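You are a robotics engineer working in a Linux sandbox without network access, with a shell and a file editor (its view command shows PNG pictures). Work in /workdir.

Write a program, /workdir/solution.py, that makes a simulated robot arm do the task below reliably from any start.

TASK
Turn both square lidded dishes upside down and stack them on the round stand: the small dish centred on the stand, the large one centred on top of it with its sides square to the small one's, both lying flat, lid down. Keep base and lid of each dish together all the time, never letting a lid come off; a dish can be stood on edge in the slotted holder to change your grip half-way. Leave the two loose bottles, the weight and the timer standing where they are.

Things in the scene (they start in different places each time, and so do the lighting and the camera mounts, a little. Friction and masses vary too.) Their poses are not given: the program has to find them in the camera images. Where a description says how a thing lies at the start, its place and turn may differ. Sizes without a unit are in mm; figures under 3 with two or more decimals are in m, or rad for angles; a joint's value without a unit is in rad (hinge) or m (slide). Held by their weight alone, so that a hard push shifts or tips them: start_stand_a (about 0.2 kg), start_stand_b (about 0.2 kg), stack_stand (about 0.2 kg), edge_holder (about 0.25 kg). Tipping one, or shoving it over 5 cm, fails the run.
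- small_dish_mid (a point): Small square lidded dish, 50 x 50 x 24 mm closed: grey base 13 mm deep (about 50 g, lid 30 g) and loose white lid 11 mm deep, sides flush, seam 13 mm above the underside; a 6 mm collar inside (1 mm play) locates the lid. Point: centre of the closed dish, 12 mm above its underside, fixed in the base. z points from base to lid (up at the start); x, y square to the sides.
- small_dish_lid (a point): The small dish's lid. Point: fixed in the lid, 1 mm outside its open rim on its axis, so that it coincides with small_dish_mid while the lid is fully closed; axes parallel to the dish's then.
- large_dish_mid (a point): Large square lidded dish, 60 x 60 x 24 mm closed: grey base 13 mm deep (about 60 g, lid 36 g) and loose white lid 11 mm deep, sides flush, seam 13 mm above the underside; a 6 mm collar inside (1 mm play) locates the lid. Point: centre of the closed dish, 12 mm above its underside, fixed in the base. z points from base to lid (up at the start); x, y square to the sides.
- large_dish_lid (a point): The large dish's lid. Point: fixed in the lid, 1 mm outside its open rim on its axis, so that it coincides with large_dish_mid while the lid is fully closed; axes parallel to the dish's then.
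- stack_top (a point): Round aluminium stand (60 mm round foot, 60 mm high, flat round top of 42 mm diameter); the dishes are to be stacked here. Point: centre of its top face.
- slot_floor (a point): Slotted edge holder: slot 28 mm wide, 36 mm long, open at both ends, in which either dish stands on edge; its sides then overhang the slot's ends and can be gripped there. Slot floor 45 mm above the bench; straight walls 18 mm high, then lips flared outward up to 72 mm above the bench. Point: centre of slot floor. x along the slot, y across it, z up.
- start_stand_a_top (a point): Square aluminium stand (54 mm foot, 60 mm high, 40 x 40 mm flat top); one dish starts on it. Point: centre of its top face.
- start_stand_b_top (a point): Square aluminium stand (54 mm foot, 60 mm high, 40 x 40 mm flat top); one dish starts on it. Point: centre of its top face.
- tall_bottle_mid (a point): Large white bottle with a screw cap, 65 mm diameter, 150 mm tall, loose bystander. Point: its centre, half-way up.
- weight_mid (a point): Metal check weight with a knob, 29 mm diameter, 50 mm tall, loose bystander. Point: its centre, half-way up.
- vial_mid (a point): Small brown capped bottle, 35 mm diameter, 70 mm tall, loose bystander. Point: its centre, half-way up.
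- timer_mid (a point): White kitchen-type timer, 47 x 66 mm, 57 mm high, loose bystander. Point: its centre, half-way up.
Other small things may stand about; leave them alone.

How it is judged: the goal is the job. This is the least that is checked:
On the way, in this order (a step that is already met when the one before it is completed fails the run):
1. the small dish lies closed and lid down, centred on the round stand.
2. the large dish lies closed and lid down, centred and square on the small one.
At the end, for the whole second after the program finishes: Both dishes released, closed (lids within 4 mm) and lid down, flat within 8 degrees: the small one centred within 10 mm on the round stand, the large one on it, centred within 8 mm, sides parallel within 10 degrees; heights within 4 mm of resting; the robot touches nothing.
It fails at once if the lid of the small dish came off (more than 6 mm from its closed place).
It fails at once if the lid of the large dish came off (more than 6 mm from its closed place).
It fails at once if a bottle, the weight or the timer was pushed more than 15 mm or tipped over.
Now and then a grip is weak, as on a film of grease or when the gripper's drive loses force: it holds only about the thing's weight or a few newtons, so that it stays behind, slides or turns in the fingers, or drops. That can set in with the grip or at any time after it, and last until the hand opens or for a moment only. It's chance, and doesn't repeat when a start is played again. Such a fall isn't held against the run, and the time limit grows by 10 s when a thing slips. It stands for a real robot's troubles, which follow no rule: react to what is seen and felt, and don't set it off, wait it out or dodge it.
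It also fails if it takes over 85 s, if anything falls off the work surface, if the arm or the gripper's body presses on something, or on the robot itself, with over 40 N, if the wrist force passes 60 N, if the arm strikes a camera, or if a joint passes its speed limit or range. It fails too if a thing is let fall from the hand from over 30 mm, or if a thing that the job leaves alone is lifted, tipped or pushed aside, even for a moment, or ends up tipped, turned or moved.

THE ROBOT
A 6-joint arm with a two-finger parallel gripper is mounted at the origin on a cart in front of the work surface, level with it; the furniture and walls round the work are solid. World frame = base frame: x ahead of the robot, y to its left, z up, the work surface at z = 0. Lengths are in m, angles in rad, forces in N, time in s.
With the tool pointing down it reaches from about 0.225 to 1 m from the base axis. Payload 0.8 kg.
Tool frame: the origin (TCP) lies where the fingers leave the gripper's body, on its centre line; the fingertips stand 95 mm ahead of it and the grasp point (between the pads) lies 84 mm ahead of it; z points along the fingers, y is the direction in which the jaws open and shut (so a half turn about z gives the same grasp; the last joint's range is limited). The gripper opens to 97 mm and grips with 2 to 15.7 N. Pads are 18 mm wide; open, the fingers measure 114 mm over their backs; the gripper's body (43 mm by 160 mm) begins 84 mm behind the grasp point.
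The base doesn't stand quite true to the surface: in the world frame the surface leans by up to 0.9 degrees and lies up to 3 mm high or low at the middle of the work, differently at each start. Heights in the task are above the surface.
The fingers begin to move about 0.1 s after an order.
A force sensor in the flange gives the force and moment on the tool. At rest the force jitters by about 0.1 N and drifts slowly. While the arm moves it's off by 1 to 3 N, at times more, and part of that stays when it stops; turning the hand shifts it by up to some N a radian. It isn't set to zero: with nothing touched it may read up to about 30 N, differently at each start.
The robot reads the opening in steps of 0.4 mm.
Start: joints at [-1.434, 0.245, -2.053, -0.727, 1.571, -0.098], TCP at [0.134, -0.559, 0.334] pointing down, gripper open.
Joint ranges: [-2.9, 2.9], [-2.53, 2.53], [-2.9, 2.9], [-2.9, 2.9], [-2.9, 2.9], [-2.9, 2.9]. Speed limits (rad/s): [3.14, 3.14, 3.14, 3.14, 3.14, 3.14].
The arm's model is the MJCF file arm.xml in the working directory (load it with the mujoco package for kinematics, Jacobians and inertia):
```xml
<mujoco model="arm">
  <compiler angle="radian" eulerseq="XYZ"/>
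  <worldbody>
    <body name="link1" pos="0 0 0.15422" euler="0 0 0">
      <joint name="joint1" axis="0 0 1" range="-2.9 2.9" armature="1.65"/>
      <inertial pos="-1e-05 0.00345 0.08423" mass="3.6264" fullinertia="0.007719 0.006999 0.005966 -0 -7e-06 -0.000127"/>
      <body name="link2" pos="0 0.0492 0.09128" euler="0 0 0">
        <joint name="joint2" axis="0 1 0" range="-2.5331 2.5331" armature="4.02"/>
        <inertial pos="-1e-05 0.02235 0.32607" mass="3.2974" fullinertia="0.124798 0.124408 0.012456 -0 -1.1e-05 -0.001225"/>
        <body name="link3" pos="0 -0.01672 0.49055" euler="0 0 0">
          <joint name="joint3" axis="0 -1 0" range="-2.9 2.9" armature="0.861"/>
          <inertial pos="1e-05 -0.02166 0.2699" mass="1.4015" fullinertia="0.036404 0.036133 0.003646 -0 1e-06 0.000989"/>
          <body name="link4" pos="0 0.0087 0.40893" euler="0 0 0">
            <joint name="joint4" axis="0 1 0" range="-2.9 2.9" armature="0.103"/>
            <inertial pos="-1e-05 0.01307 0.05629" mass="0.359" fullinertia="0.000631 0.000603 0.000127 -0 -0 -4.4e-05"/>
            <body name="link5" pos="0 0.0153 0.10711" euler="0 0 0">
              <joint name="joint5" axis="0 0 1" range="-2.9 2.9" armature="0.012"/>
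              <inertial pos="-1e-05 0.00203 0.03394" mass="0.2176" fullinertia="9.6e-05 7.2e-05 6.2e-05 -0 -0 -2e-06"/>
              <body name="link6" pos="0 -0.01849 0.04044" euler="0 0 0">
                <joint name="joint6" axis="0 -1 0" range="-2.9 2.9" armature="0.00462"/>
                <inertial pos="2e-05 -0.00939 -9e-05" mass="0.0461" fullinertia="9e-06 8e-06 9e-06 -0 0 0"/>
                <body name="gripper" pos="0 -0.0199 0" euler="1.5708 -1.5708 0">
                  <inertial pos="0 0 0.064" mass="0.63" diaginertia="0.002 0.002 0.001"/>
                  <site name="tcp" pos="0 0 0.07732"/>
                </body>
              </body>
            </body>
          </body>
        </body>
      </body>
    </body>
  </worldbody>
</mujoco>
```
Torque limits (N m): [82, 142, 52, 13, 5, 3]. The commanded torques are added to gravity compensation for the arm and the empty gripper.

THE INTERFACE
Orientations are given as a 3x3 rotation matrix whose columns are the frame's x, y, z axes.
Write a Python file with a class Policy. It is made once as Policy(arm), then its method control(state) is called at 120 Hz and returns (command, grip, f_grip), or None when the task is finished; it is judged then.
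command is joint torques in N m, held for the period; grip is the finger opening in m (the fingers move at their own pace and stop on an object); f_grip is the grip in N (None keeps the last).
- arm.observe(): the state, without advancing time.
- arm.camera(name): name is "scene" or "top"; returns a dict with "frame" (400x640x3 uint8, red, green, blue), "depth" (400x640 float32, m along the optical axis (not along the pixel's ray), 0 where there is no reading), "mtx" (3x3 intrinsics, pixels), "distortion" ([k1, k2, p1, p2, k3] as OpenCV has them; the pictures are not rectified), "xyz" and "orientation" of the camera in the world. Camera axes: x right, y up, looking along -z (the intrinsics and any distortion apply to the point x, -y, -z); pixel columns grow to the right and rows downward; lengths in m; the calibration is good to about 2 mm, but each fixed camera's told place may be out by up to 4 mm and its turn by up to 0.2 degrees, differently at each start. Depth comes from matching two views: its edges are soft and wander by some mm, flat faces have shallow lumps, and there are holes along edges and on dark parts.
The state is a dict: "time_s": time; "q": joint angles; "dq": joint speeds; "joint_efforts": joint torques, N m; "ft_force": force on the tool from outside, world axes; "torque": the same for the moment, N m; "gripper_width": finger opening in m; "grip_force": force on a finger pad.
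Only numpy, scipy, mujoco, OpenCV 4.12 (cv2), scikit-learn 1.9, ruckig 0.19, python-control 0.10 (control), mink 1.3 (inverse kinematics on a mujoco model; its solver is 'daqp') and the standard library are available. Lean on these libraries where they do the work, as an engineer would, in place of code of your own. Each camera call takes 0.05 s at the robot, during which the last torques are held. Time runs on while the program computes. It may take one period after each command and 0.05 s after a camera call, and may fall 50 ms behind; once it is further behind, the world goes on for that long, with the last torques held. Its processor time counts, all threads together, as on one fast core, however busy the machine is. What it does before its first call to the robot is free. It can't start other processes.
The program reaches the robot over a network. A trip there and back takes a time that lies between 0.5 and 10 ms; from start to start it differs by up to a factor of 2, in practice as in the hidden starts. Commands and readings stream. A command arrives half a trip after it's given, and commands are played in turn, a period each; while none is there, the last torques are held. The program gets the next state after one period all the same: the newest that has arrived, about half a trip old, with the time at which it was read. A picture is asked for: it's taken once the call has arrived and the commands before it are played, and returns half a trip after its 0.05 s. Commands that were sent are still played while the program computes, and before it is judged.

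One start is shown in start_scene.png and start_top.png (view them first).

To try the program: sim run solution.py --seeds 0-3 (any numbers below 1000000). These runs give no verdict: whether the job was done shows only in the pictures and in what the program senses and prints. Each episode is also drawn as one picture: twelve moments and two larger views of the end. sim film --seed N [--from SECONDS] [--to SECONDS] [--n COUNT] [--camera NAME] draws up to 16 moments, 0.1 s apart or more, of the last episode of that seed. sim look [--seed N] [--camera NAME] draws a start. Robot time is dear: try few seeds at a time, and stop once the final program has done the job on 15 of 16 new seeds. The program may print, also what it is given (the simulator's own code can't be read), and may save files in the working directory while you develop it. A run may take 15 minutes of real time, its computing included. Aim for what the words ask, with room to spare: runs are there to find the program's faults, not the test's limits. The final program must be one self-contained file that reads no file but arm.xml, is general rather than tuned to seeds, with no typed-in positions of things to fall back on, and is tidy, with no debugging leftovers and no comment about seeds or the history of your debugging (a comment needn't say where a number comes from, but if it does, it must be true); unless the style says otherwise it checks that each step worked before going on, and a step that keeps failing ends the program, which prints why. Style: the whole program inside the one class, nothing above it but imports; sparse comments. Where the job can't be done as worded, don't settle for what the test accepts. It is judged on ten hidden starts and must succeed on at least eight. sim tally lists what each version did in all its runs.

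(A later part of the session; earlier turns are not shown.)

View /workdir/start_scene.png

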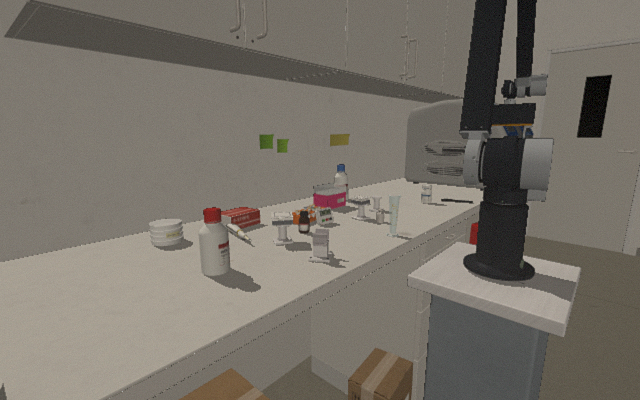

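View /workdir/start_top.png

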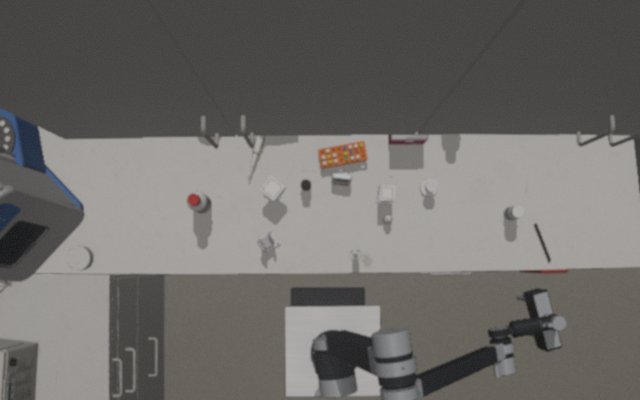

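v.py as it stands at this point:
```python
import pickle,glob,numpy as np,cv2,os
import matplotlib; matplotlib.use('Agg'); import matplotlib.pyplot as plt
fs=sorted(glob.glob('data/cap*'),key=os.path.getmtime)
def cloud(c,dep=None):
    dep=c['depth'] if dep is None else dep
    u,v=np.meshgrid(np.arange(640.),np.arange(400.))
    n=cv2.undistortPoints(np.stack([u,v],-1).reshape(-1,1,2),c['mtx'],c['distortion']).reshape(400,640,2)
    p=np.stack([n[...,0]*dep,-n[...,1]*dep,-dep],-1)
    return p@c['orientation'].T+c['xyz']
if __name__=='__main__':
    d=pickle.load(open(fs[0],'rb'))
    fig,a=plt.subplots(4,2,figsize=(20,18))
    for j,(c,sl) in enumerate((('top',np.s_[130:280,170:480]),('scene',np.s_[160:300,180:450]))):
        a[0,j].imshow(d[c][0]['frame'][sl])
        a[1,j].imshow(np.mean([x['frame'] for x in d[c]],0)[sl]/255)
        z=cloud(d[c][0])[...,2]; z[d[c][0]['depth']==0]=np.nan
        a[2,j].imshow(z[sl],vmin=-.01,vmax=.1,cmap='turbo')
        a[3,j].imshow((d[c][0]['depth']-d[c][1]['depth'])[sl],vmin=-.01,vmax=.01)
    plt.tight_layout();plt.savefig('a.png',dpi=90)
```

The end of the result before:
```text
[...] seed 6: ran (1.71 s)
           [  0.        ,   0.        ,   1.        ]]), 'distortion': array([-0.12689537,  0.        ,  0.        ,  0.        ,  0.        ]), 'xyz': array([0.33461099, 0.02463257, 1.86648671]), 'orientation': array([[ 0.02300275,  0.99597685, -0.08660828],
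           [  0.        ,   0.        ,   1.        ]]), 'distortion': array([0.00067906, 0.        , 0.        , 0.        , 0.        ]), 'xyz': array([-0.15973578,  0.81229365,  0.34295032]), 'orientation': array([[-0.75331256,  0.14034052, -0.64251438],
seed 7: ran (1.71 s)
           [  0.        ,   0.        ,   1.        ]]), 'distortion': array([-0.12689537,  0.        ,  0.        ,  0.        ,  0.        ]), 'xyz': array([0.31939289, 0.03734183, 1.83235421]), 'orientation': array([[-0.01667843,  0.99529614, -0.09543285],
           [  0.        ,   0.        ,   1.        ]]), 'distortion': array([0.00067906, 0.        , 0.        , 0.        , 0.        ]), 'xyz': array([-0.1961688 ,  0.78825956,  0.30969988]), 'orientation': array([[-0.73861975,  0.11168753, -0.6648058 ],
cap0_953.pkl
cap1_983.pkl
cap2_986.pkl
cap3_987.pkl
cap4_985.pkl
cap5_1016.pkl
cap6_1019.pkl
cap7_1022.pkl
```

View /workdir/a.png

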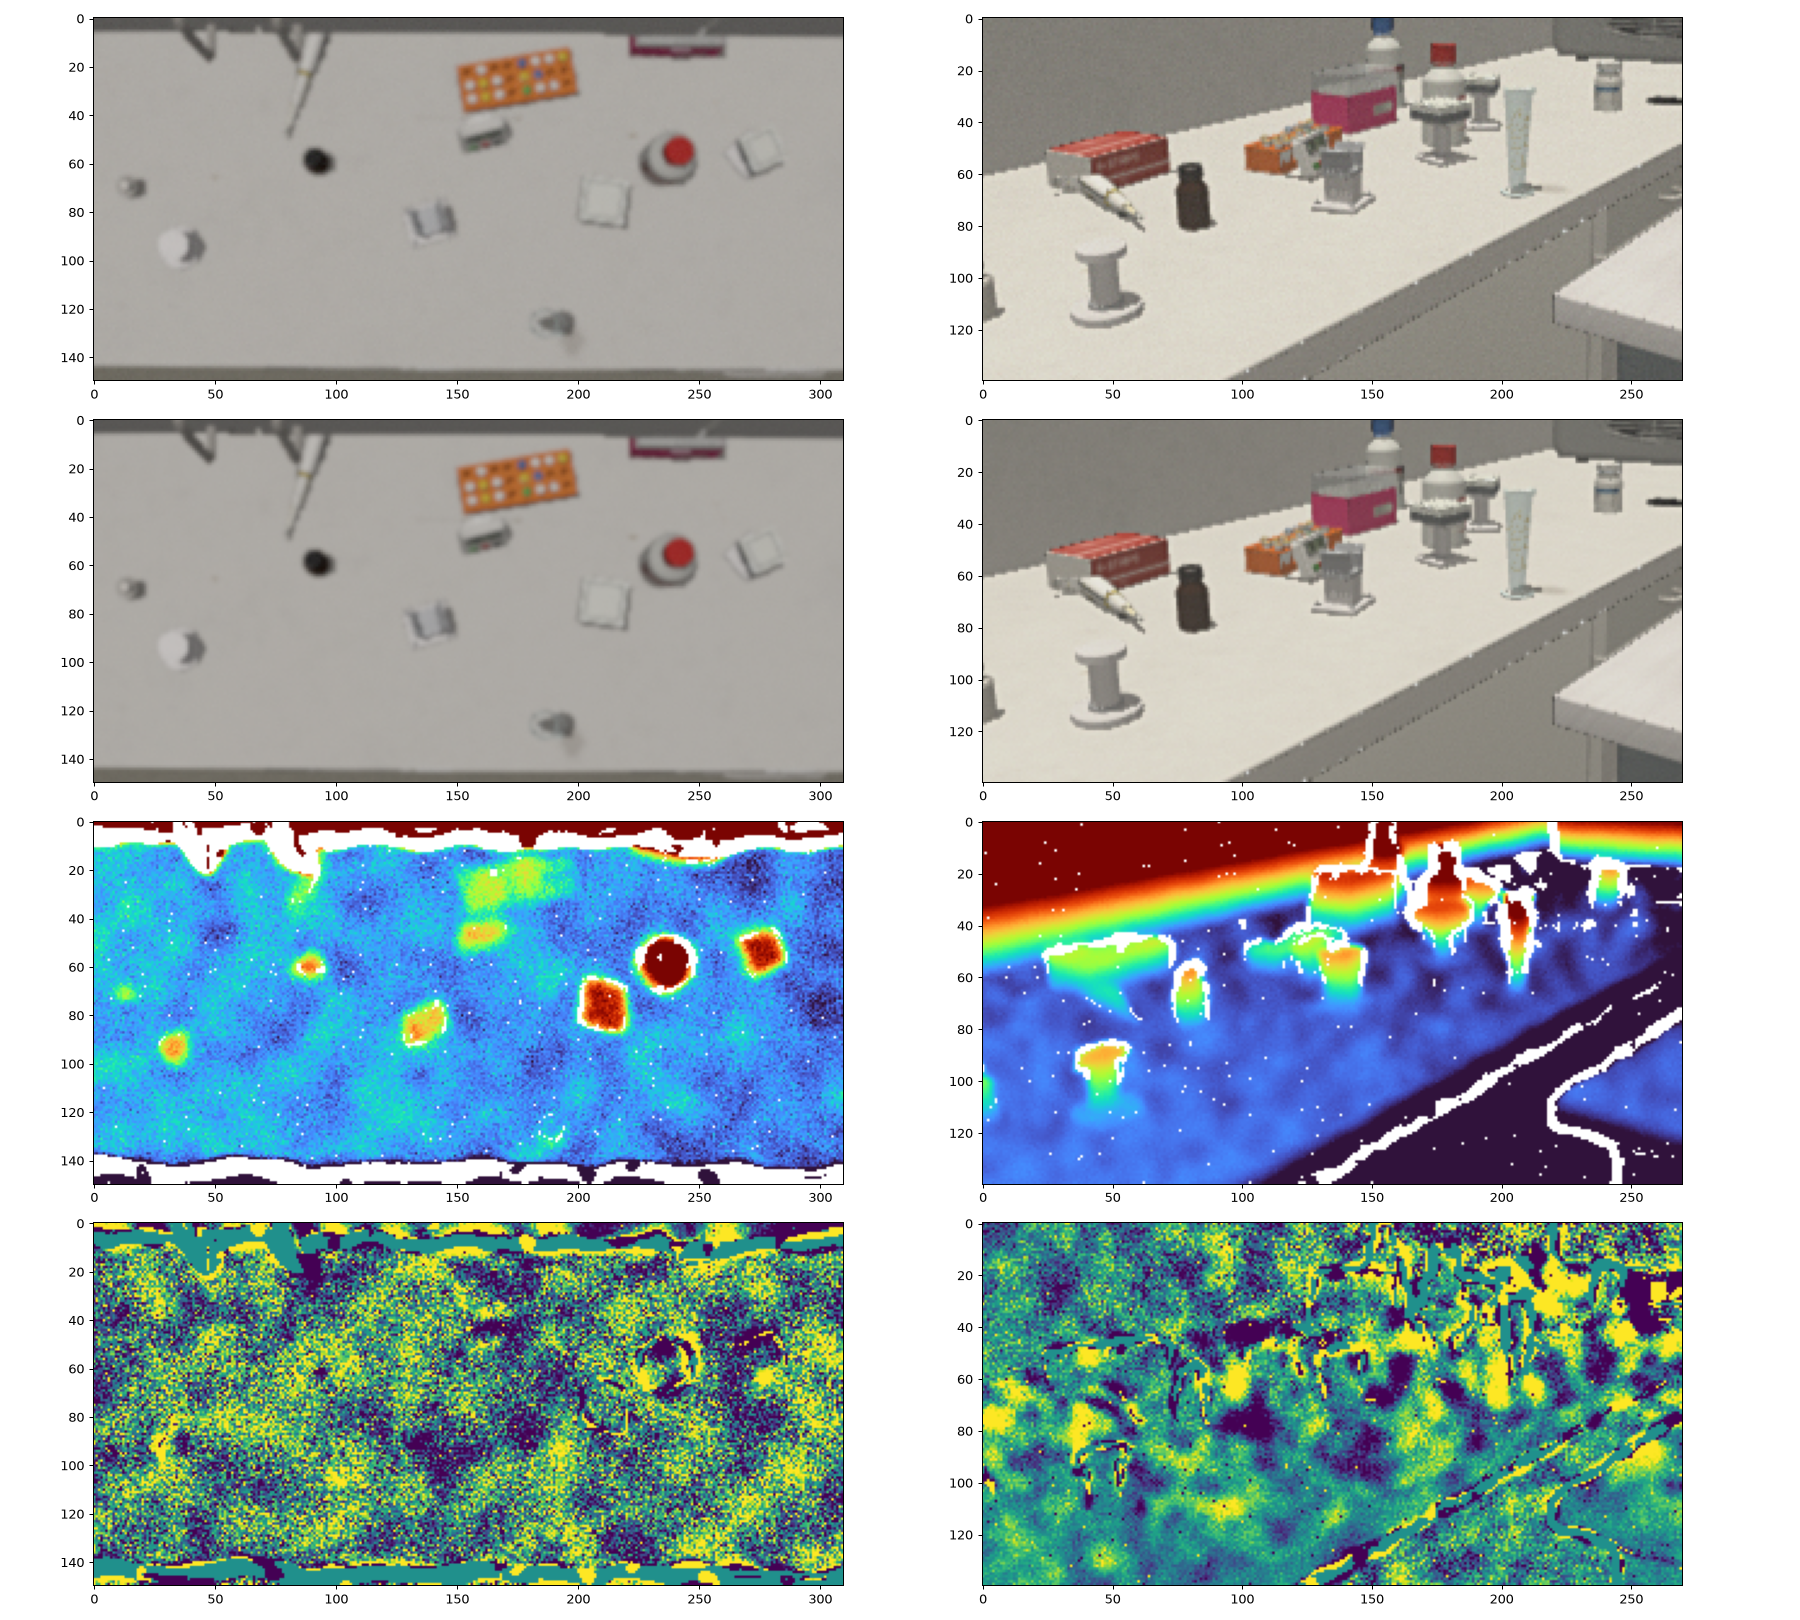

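```bash
cd /workdir; cat > v2.py <<'E'
from v import *
rows=[]
for f in sorted(fs):
    d=pickle.load(open(f,'rb'))
    t=np.mean([x['frame'] for x in d['top']],0)[120:290,150:520]
    s=np.mean([x['frame'] for x in d['scene']],0)[150:320,130:500]
    print(f,d['top'][0]['xyz'])
    rows.append(cv2.resize(np.hstack([t*1.2,s]).clip(0,255).astype('u1'),None,fx=2.6,fy=2.6,interpolation=cv2.INTER_CUBIC)[...,::-1])
cv2.imwrite('a.png',np.vstack(rows[:4]));cv2.imwrite('b.png',np.vstack(rows[4:]))
E
python v2.py
```

View /workdir/a.png

View /workdir/b.png

```text
data/cap0_953.pkl [0.32867509 0.04574552 1.8415984 ]
data/cap1_983.pkl [0.35326152 0.05118396 1.83770612]
data/cap2_986.pkl [0.30281361 0.03454186 1.85277592]
data/cap3_987.pkl [0.34839298 0.05302718 1.83772592]
data/cap4_985.pkl [0.31004844 0.0237275  1.86134566]
data/cap5_1016.pkl [0.3065374  0.02471246 1.86189801]
data/cap6_1019.pkl [0.33461099 0.02463257 1.86648671]
data/cap7_1022.pkl [0.31939289 0.03734183 1.83235421]
```

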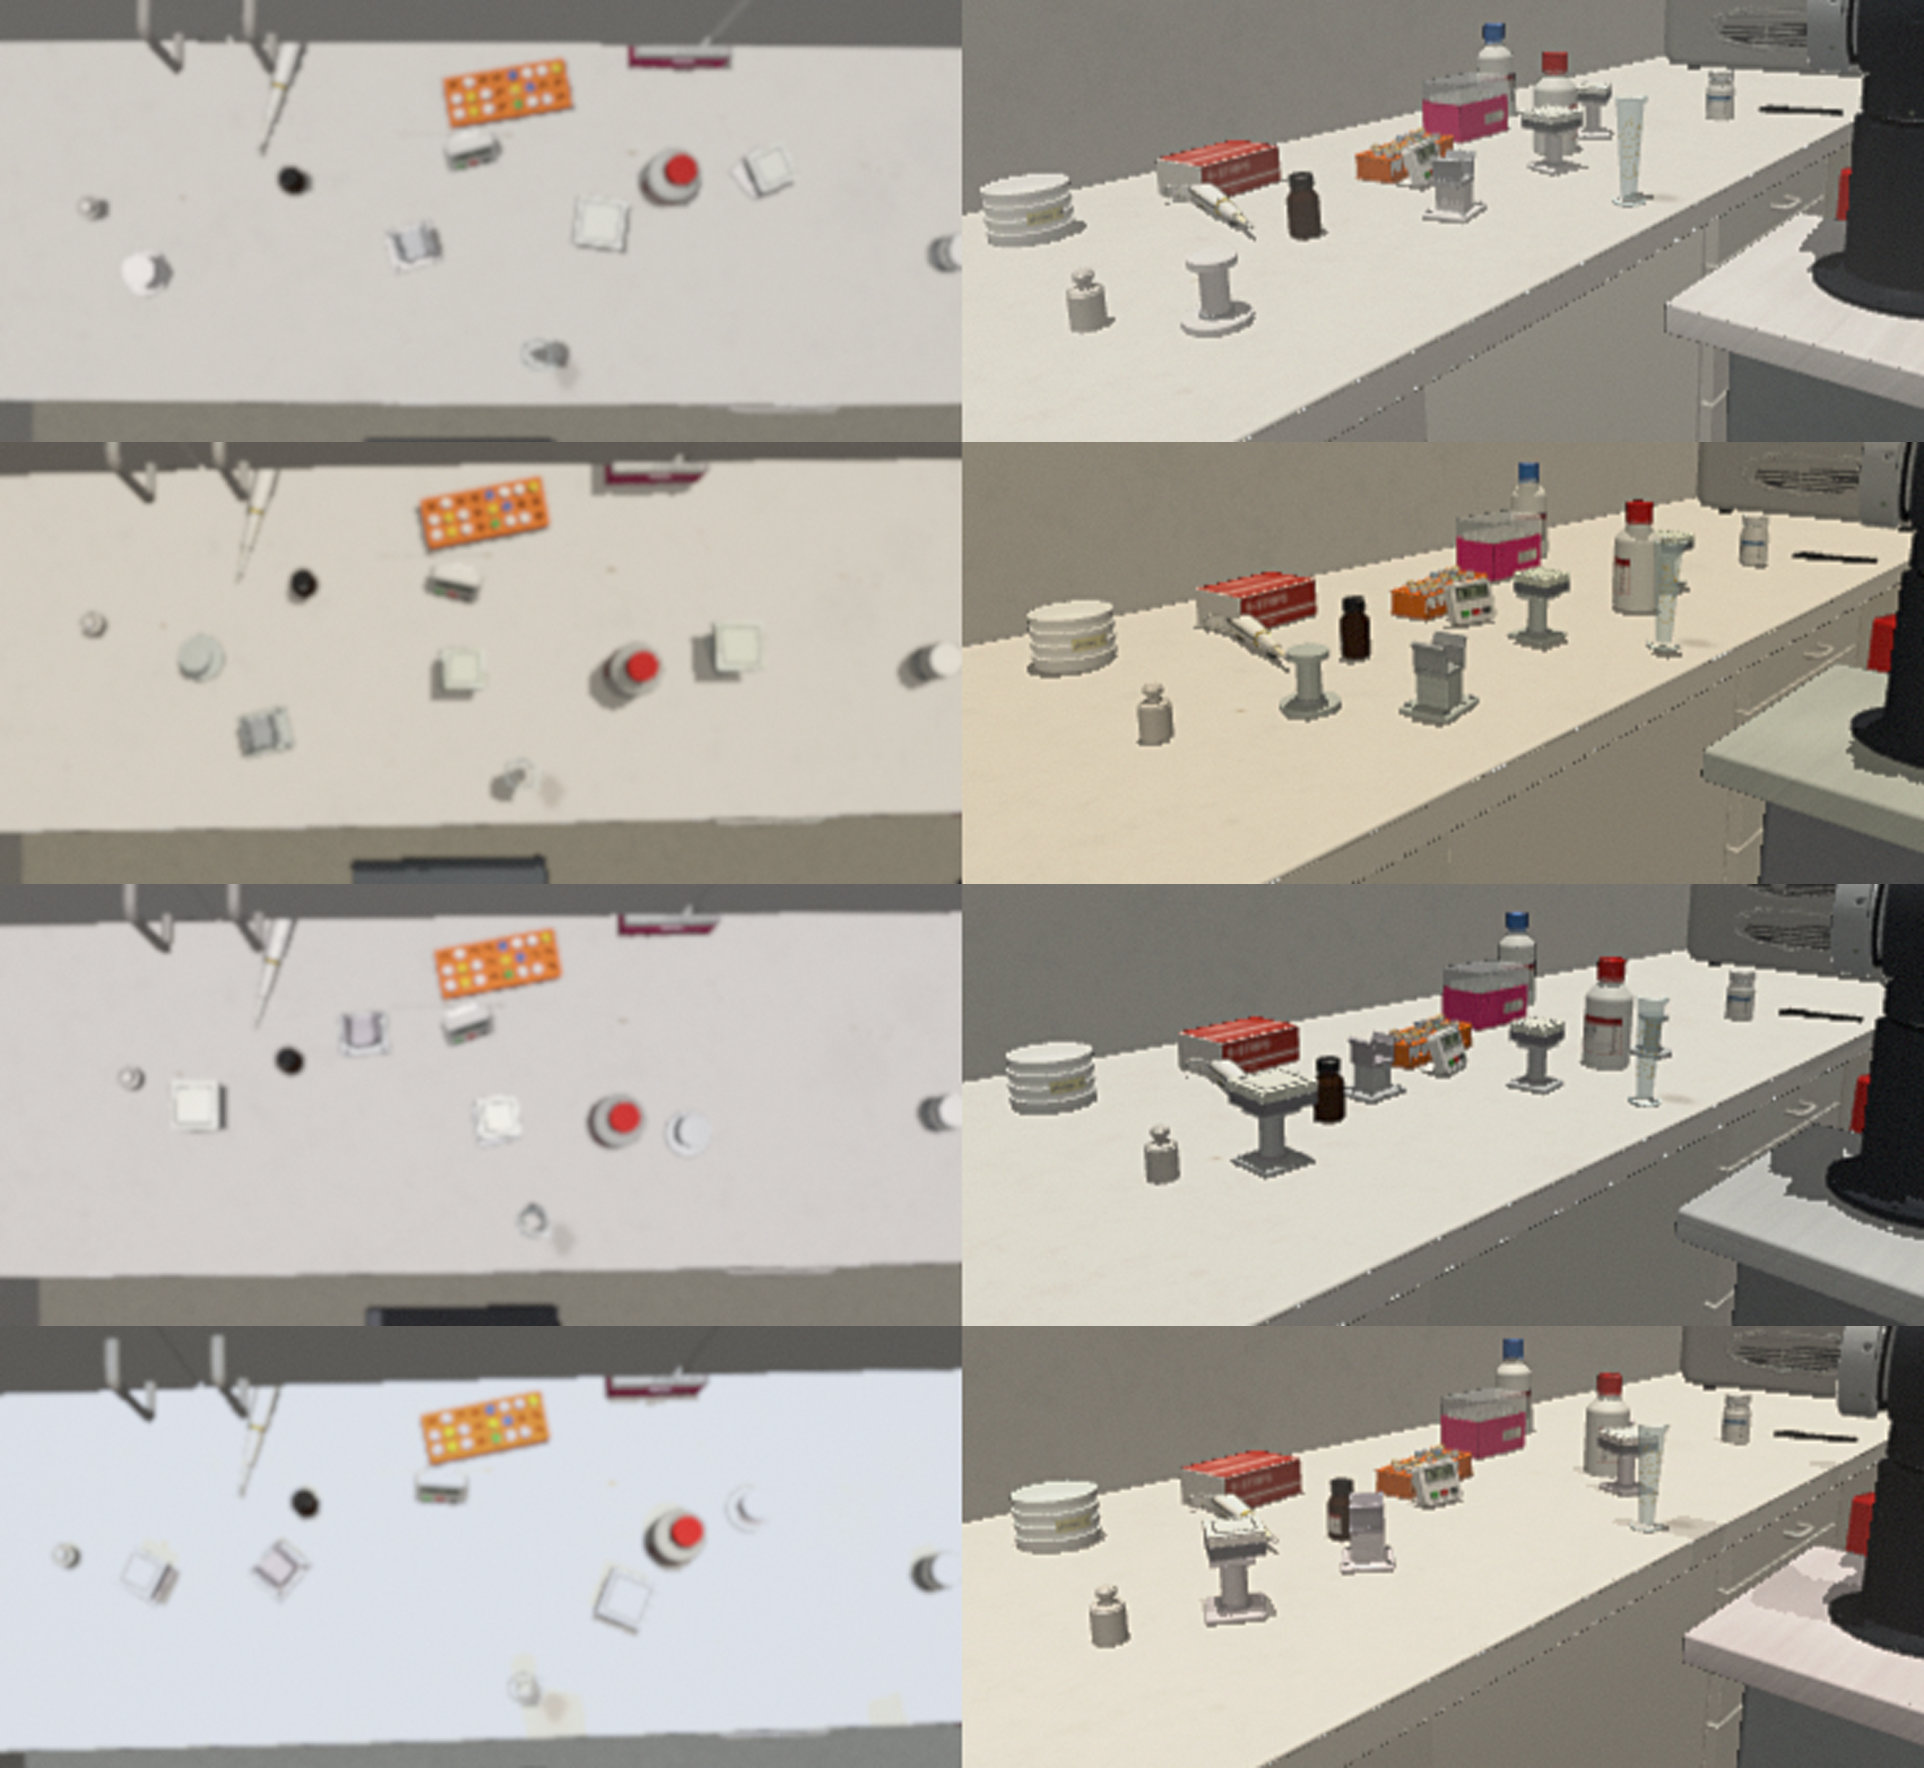

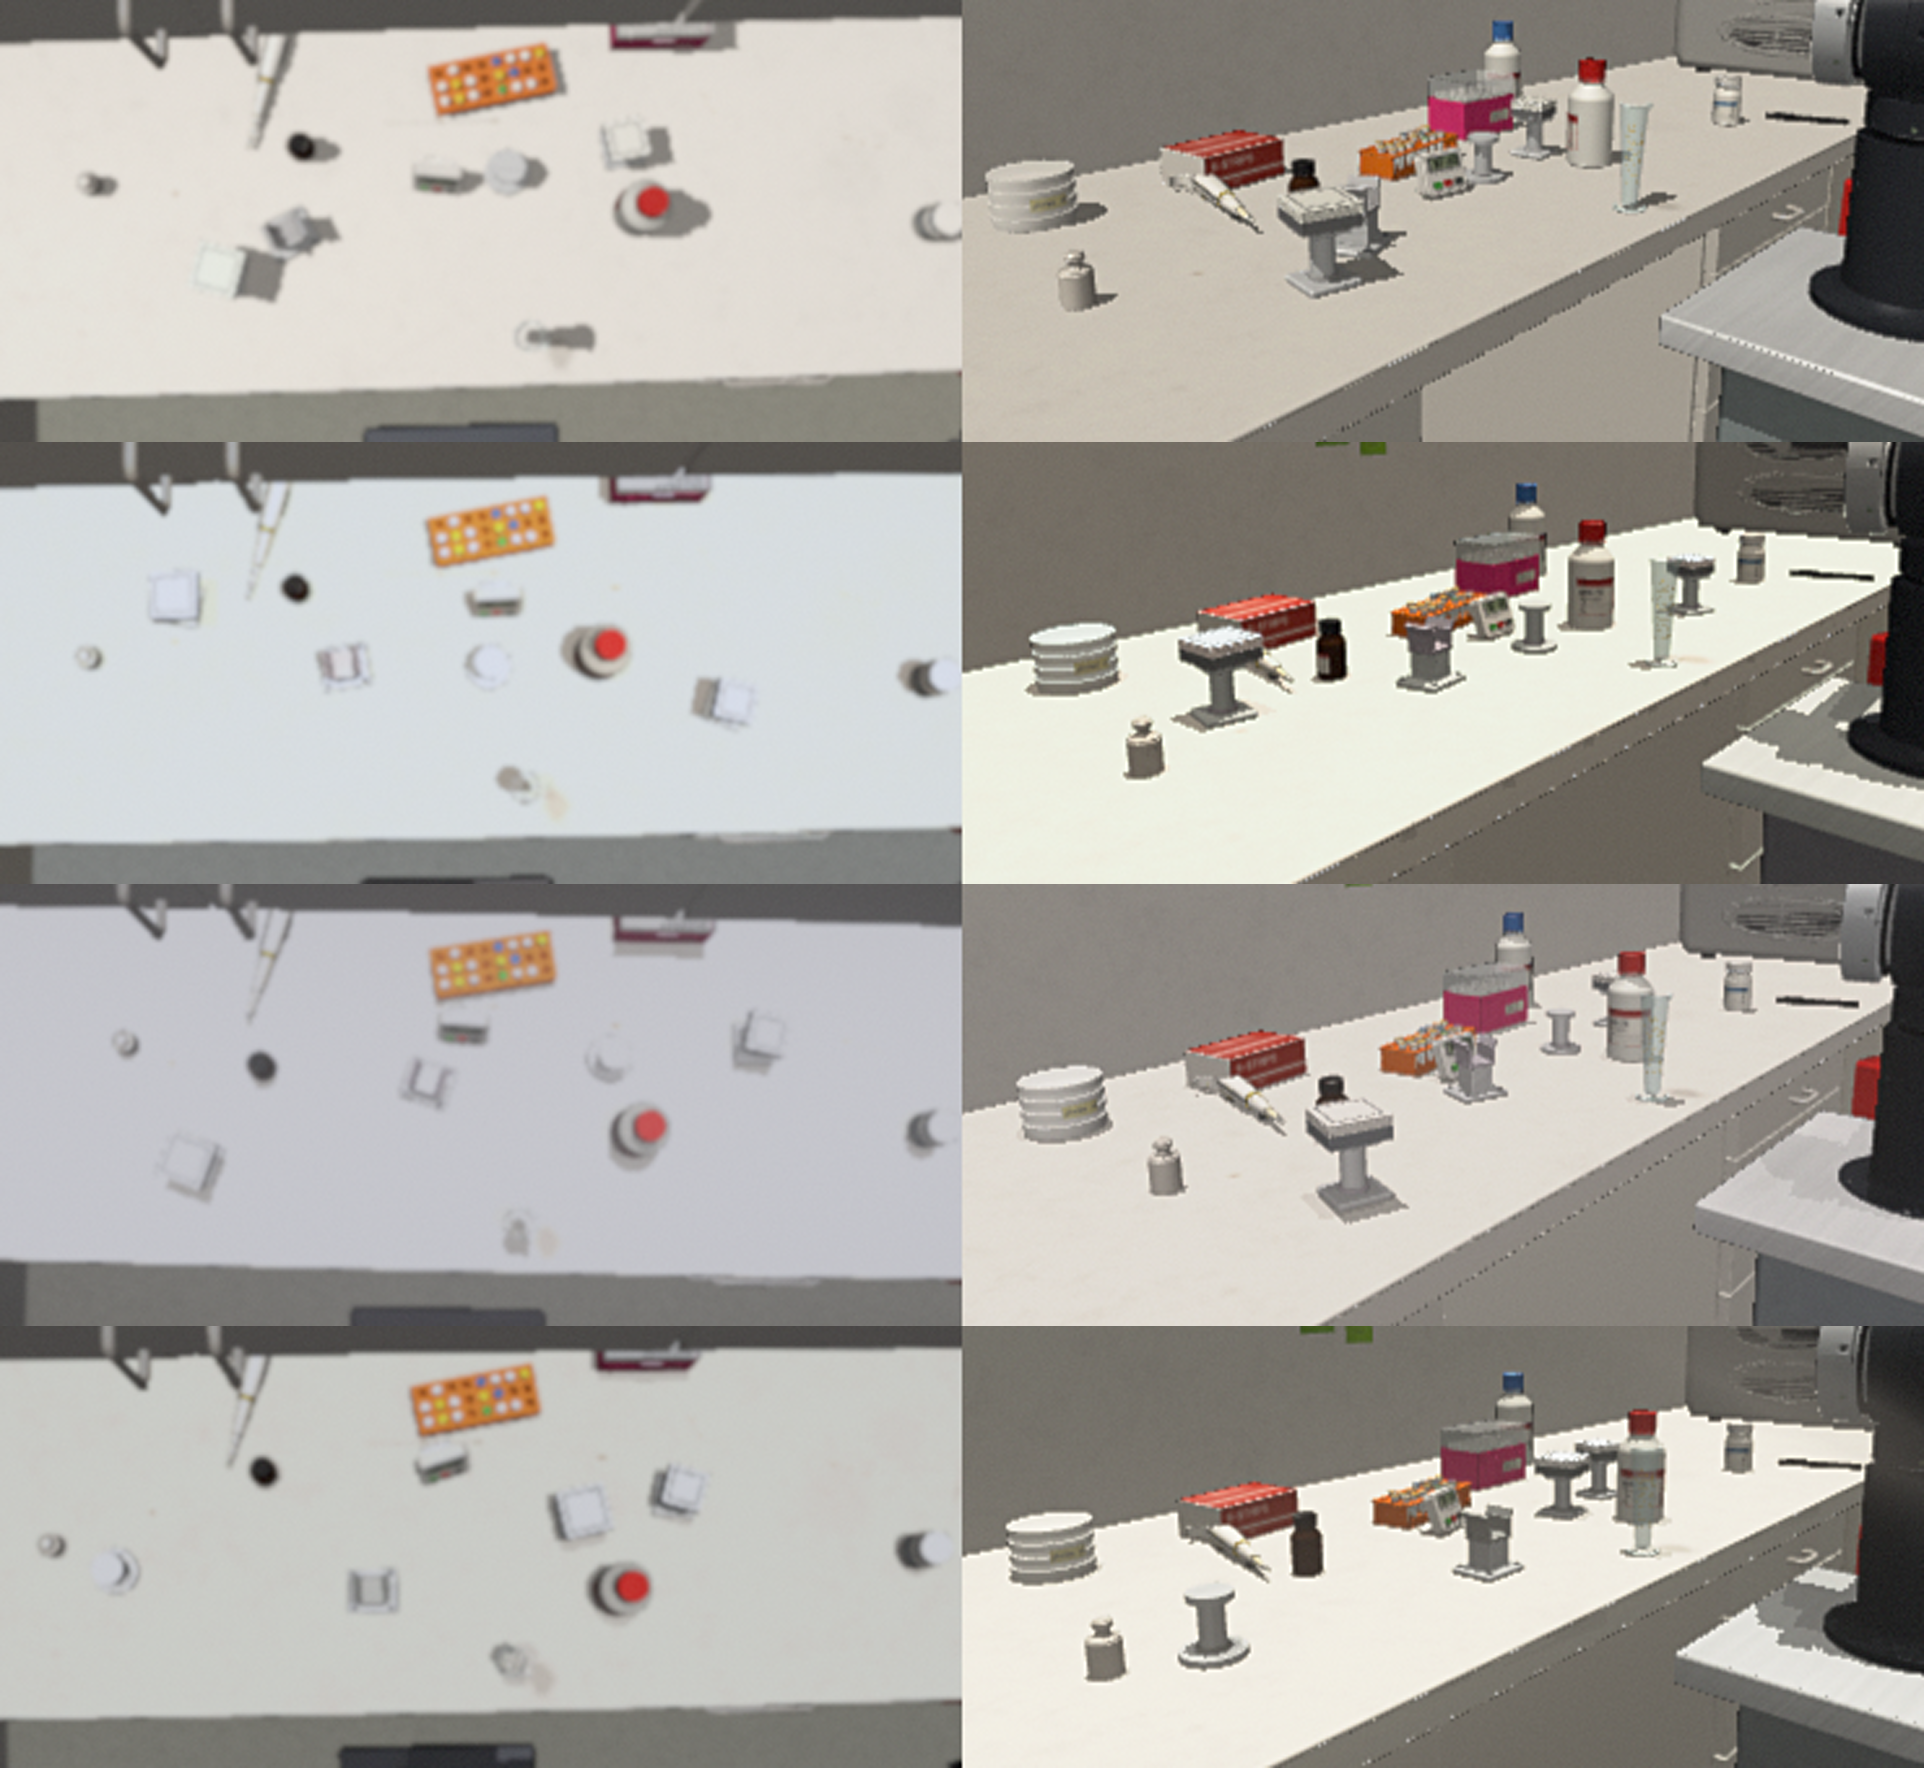

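```bash
cd /workdir; sim look --seed 1; sim look --seed 1 --camera foo; ls pics; cat > v3.py <<'E'
from v import *
d=pickle.load(open(sorted(fs)[1],'rb'))
fig,a=plt.subplots(2,2,figsize=(20,16))
for j,c in enumerate(('top','scene')):
    D=np.array([x['depth'] for x in d[c]]);ok=(D>0).all(0)&(D.std(0)<.02)
    P=cloud(d[c][0],D.mean(0))[ok];col=d[c][0]['frame'][ok]/255
    m=(abs(P[:,1])<1)&(P[:,0]>-.3)&(P[:,0]<1.1)&(P[:,2]>-.1)
    P=P[m];col=col[m]
    a[0,j].scatter(P[:,0],P[:,2],s=1,c=P[:,1],cmap='turbo');a[0,j].set_aspect(1);a[0,j].grid()
    m=P[:,2]<.3
    a[1,j].scatter(-P[m,1],P[m,0],s=2,c=P[m,2],cmap='turbo',vmin=0,vmax=.16);a[1,j].set_aspect(1);a[1,j].grid()
plt.tight_layout();plt.savefig('a.png',dpi=90)
E
python v3.py
```

View /workdir/a.png

```text
picture: /workdir/pics/look_1.png
look_1.png
refused: cameras: scene, top
```

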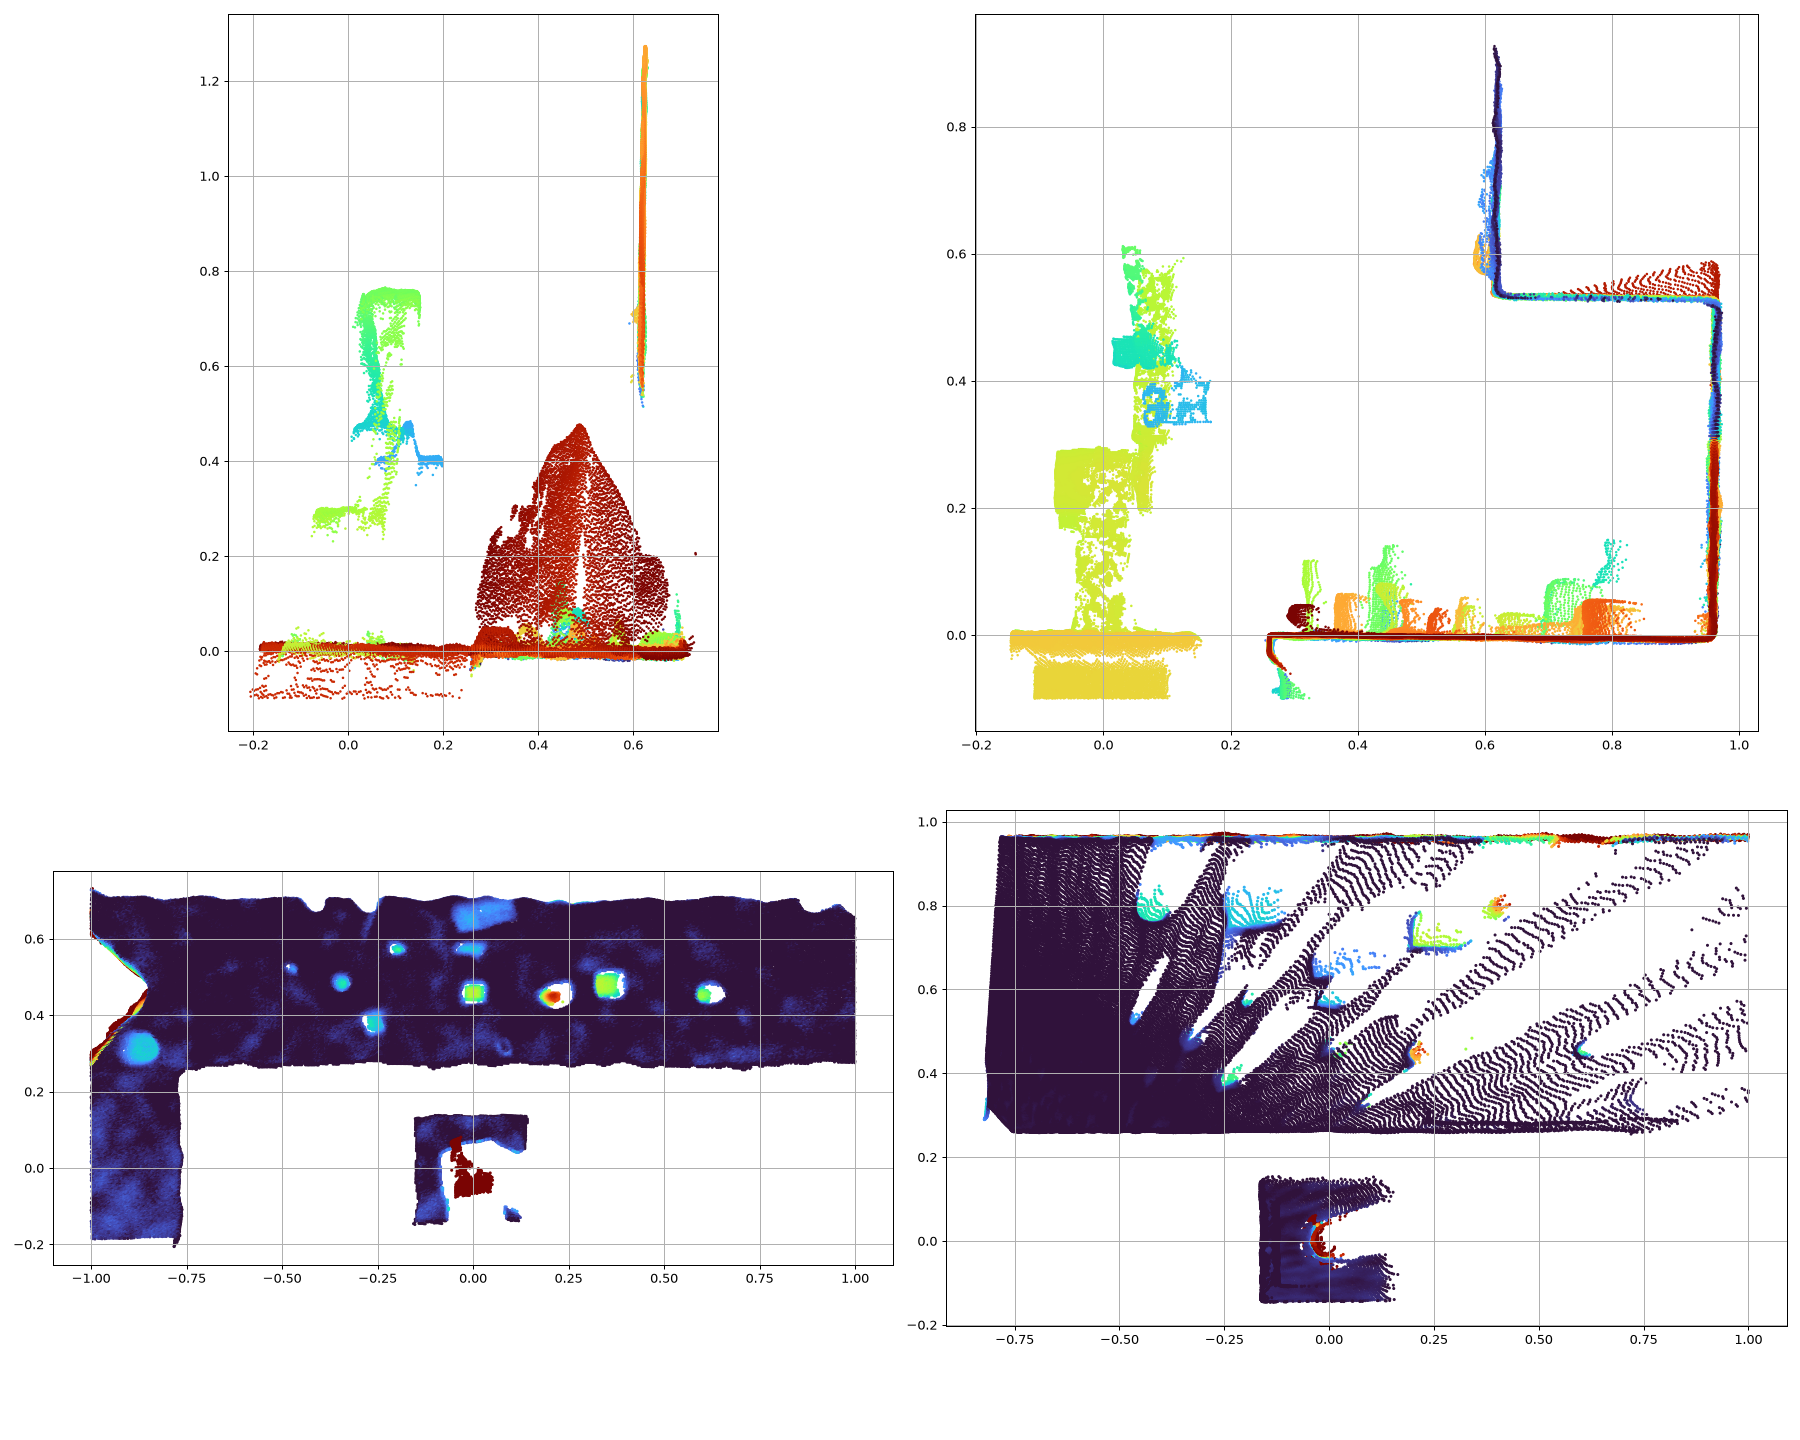

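```bash
cd /workdir; cat > idrun.py <<'E'
import numpy as np, pickle, os, mujoco
from scipy.spatial.transform import Rotation as Rot
class Policy:
    def __init__(s, arm):
        s.arm=arm
        s.m=mujoco.MjModel.from_xml_path('arm.xml'); s.m.opt.gravity[:]=0; s.d=mujoco.MjData(s.m)
        s.g=s.run(); s.I=np.zeros(6); s.log=[]; s.grip=.097; s.out={'shots':[]}
    def ik(s,p,R,q6ref=0):
        z=R[:,2]; W=p-.19971*z
        q1=np.arctan2(W[1],W[0])-np.arcsin(.05648/np.hypot(W[0],W[1]))
        R1=Rot.from_euler('z',q1).as_matrix(); z1=R1.T@z; W1=R1.T@W
        q5=np.arccos(-z1[1]); ph=np.arctan2(-z1[2],z1[0])
        a=W1[0]-.14755*np.sin(ph); b=W1[2]-.2455-.14755*np.cos(ph)
        e=np.arccos((a*a+b*b-.49055**2-.40893**2)/(2*.49055*.40893))
        q2=np.arctan2(a,b)-np.arctan2(.40893*np.sin(e),.49055+.40893*np.cos(e))
        q=np.array([q1,q2,-e,ph-q2-e,q5,0.])
        s.d.qpos[:]=q; mujoco.mj_kinematics(s.m,s.d); R0=s.d.site_xmat[0].reshape(3,3)
        q[5]=np.arctan2(R[:,0]@R0[:,1],R[:,0]@R0[:,0])
        q[5]=(q[5]+np.pi/2)%np.pi-np.pi/2
        s.d.qpos[:]=q; mujoco.mj_kinematics(s.m,s.d); R0=s.d.site_xmat[0].reshape(3,3)
        assert np.allclose(s.d.site_xpos[0]+.084*R0[:,2],p,atol=1e-4) and abs(R0[:,1]@R[:,1])>.9999
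        return q
    def fr(s,z,y):
        z=np.array(z,float);z/=np.linalg.norm(z);y=np.array(y,float);y-=z*(y@z);y/=np.linalg.norm(y)
        return np.c_[np.cross(y,z),y,z]
    def move(s,q,T):
        q0=s.qd.copy(); n=int(T*120)
        for i in range(1,n+1):
            u=i/n
            s.qd=q0+(q-q0)*(10*u**3-15*u**4+6*u**5); s.vd=(q-q0)*30*u*u*(1-u)**2/T; s.ad=(q-q0)*(60*u-180*u*u+120*u**3)/T/T
            yield
    def wait(s,T):
        for i in range(int(T*120)): yield
    def shot(s):
        yield from s.wait(.7)
        s.out['shots'].append({'st':s.st,**{c:[s.arm.camera(c) for _ in range(3)] for c in ('top','scene')}})
        yield
    def run(s):
        s.qd=s.st['q'].copy(); s.vd=np.zeros(6); s.ad=np.zeros(6)
        for c in ('top','scene'): s.out[c]=[s.arm.camera(c) for _ in range(24)]
        yield
        P=np.array
        yield from s.move(s.ik(P([.42,-.2,.25]),s.fr([0,1,-1],[1,0,0])),2); yield from s.shot()
        yield from s.move(s.ik(P([.42,.15,.22]),s.fr([0,1,-.4],[1,0,0])),1.5); yield from s.shot()
        s.grip=.03; yield from s.shot()
        s.grip=.097
        yield from s.move(s.ik(P([.05,.52,.2]),s.fr([0,0,-1],[.76,.65,0])),2.5); yield from s.shot()
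        s.grip=0; yield from s.wait(.6); yield from s.shot()
        yield from s.move(s.ik(P([.05,.52,.2]),s.fr([0,0,-1],[-.65,.76,0])),1.5); yield from s.shot()
        s.grip=.06
        yield from s.move(s.ik(P([.35,.3,.2]),s.fr([1,0,-1],[0,1,0])),2); yield from s.shot()
        yield from s.move(s.ik(P([.35,.3,.17]),s.fr([1,0,-1],[0,1,0])),2); yield from s.wait(.5)
        yield from s.move(s.ik(P([.45,.2,.2]),s.fr([-1,0,-1],[0,1,0])),2); yield from s.shot()
        s.out['log']=s.log
        pickle.dump(s.out,open('/workdir/data/id.pkl','wb'))
    def control(s, st):
        s.st=st
        try: next(s.g)
        except StopIteration: return None
        s.d.qpos[:]=st['q']; s.d.qvel[:]=s.vd; mujoco.mj_forward(s.m,s.d)
        M=np.zeros((6,6)); mujoco.mj_fullM(s.m,M,s.d.qM) if hasattr(s.d,'qM') else mujoco.mj_fullM(s.m,s.d,M)
        e=s.qd-st['q']; s.I+=e/120
        tau=M@(s.ad+400*e+32*(s.vd-st['dq'])+1500*s.I)+s.d.qfrc_bias
        s.log.append((st,s.qd.copy(),s.vd.copy(),s.ad.copy(),tau))
        return tau,s.grip,10
E
python - <<'E'
import idrun,numpy as np,mujoco
print(mujoco.__version__)
class A:
    def camera(s,c):return 0
p=idrun.Policy(A());st={'q':np.array([-1.434,0.245,-2.053,-0.727,1.571,-0.098]),'dq':np.zeros(6)}
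i=0
while p.control(st) is not None:
    st={'q':p.qd,'dq':p.vd};i+=1
    if i%150==0:print(p.qd.round(2))
E
```

```text
3.10.0
Traceback (most recent call last):
  File "<stdin>", line 7, in <module>
  File "/workdir/idrun.py", line 61, in control
    M=np.zeros((6,6)); mujoco.mj_fullM(s.m,M,s.d.qM) if hasattr(s.d,'qM') else mujoco.mj_fullM(s.m,s.d,M)
                       ~~~~~~~~~~~~~~~^^^^^^^^^^^^^^
TypeError: mj_fullM(): incompatible function arguments. The following argument types are supported:
    1. (m: mujoco._structs.MjModel, d: mujoco._structs.MjData, dst: typing.Annotated[numpy.typing.NDArray[numpy.float64], "[m, n]", "flags.writeable", "flags.c_contiguous"]) -> None

Invoked with: <mujoco._structs.MjModel object at 0x7f092c3c28f0>, array([[0., 0., 0., 0., 0., 0.],
       [0., 0., 0., 0., 0., 0.],
       [0., 0., 0., 0., 0., 0.],
       [0., 0., 0., 0., 0., 0.],
       [0., 0., 0., 0., 0., 0.],
       [0., 0., 0., 0., 0., 0.]]), array([ 2.25812344e+00,  5.20697027e+00, -9.15563260e-02,  1.36582490e+00,
       -2.89048673e-01, -2.47771718e-02,  1.32534283e-01, -9.33256580e-02,
        8.01372471e-02,  3.69406226e-03,  2.07124686e-02, -1.75429368e-06,
        5.35750908e-06, -6.75955686e-06,  3.73801497e-02,  5.62800039e-03,
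        1.19477248e-07,  1.72164184e-07,  7.21212086e-09,  3.06328407e-07,
       -1.00561578e-03])
```

```bash
cd /workdir; sed -i 's/mujoco.mj_fullM(s.m,M,s.d.qM) if hasattr(s.d,.qM.) else //' idrun.py
python - <<'E' && sim run idrun.py --seeds 8 
import idrun,numpy as np,mujoco
class A:
    def camera(s,c):return 0
p=idrun.Policy(A());st={'q':np.array([-1.434,0.245,-2.053,-0.727,1.571,-0.098]),'dq':np.zeros(6)}
i=0
while p.control(st) is not None:
    st={'q':p.qd,'dq':p.vd};i+=1
    if i%150==0:print(p.qd.round(2))
E
```

```text
[-0.97  0.21 -2.04 -0.24  1.95  0.41]
[-0.79  0.19 -2.04 -0.04  2.09  0.61]
[-0.32  0.2  -2.38 -0.49  2.6   0.96]
[-0.22  0.2  -2.46 -0.59  2.71  1.03]
[-0.06  0.2  -2.43 -0.62  2.59  0.84]
[ 1.2   0.24 -2.25 -0.87  1.69 -0.7 ]
[ 1.37  0.25 -2.23 -0.91  1.57 -0.91]
[ 1.37  0.25 -2.23 -0.91  1.57 -0.91]
[ 1.37  0.25 -2.23 -0.91  1.57  0.47]
[ 1.36  0.25 -2.23 -0.91  1.57  0.66]
[ 0.9   0.49 -2.56 -1.99  1.12  0.64]
[ 0.81  0.54 -2.63 -2.21  1.03  0.64]
[ 0.81  0.62 -2.63 -2.29  1.03  0.64]
[ 0.81  0.67 -2.63 -2.33  1.03  0.64]
[ 0.43  0.49 -2.1  -0.7   1.5   0.32]
[ 0.24  0.41 -1.83  0.11  1.74  0.17]
seed 8: stopped at 25.17 s: the program stopped with an error, or used up its computing time (25.17 s)
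  peaks (forces smoothed over 0.04 s; joint_speed as a share of its limit): {'wrist_N': 44.21, 'joint_speed': 0.96}
  printed:
    Traceback (most recent call last):
      File "/workdir/idrun.py", line 58, in control
        try: next(s.g)
             ~~~~^^^^^
      File "/workdir/idrun.py", line 55, in run
        pickle.dump(s.out,open('/workdir/data/id.pkl','wb'))
        ~~~~~~~~~~~^^^^^^^^^^^^^^^^^^^^^^^^^^^^^^^^^^^^^^^^^
    OSError: [Errno 27] File too large
seed 8 drawn, picture: /workdir/pics/film_9_8.png
1 run
```

View /workdir/pics/film_9_8.png

```bash
cd /workdir; ls -la data
```

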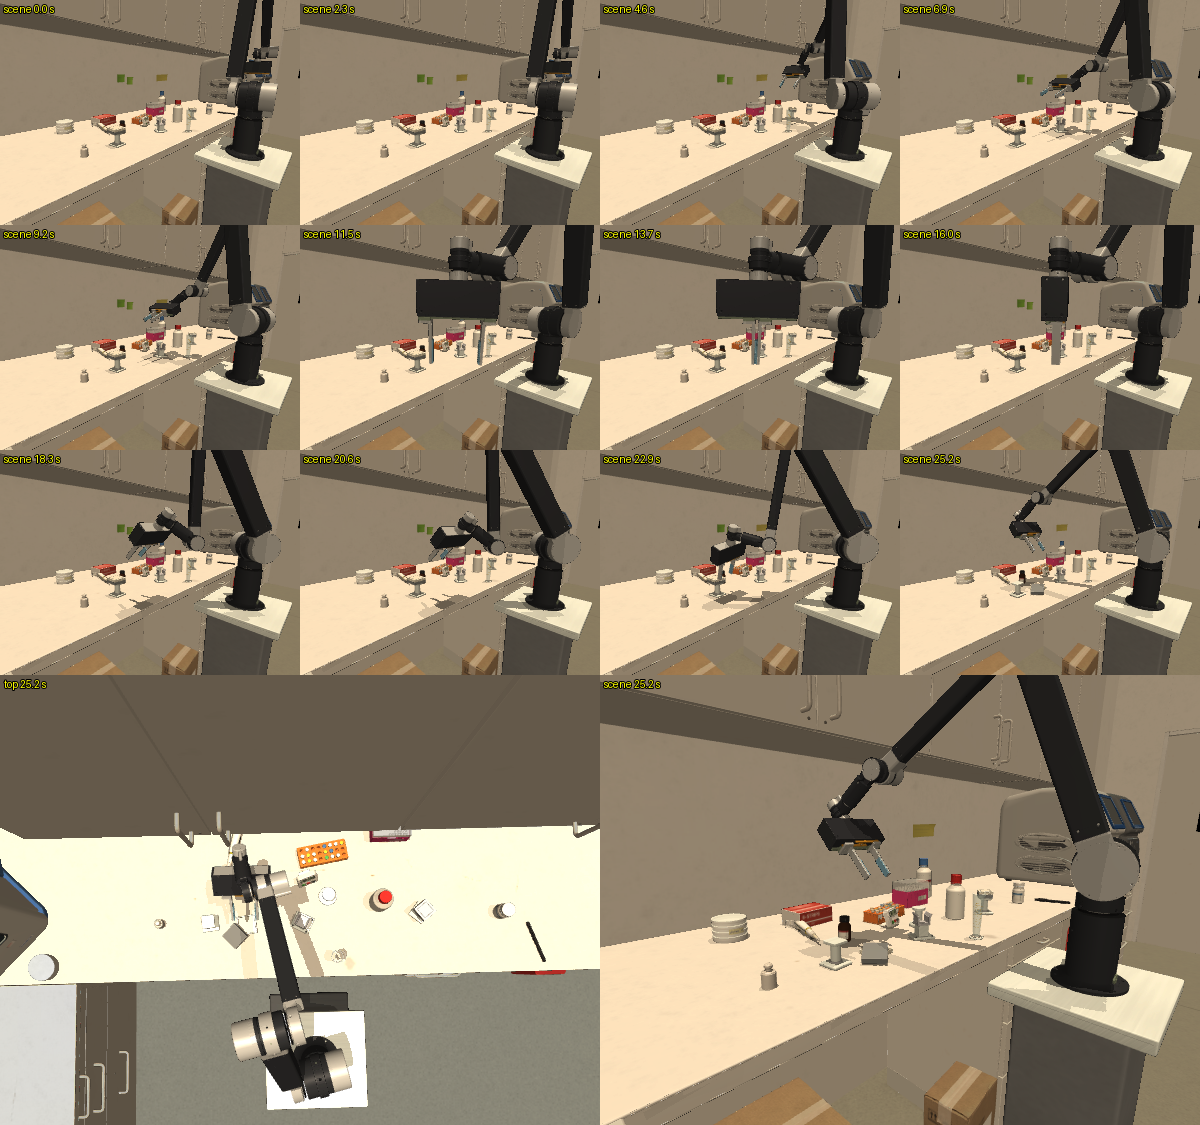

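```text
total 177608
drwxr-xr-x 2 agent agent     4096 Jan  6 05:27 .
drwxr-xr-x 6 agent agent     4096 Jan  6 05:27 ..
-rw-r--r-- 1 agent agent 14340254 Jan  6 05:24 cap0_953.pkl
-rw-r--r-- 1 agent agent 14340254 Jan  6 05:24 cap1_983.pkl
-rw-r--r-- 1 agent agent 14340254 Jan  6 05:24 cap2_986.pkl
-rw-r--r-- 1 agent agent 14340254 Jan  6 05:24 cap3_987.pkl
-rw-r--r-- 1 agent agent 14340254 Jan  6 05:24 cap4_985.pkl
-rw-r--r-- 1 agent agent 14340254 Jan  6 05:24 cap5_1016.pkl
-rw-r--r-- 1 agent agent 14340254 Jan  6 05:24 cap6_1019.pkl
-rw-r--r-- 1 agent agent 14340254 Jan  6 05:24 cap7_1022.pkl
-rw-r--r-- 1 agent agent 67108864 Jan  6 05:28 id.pkl
```

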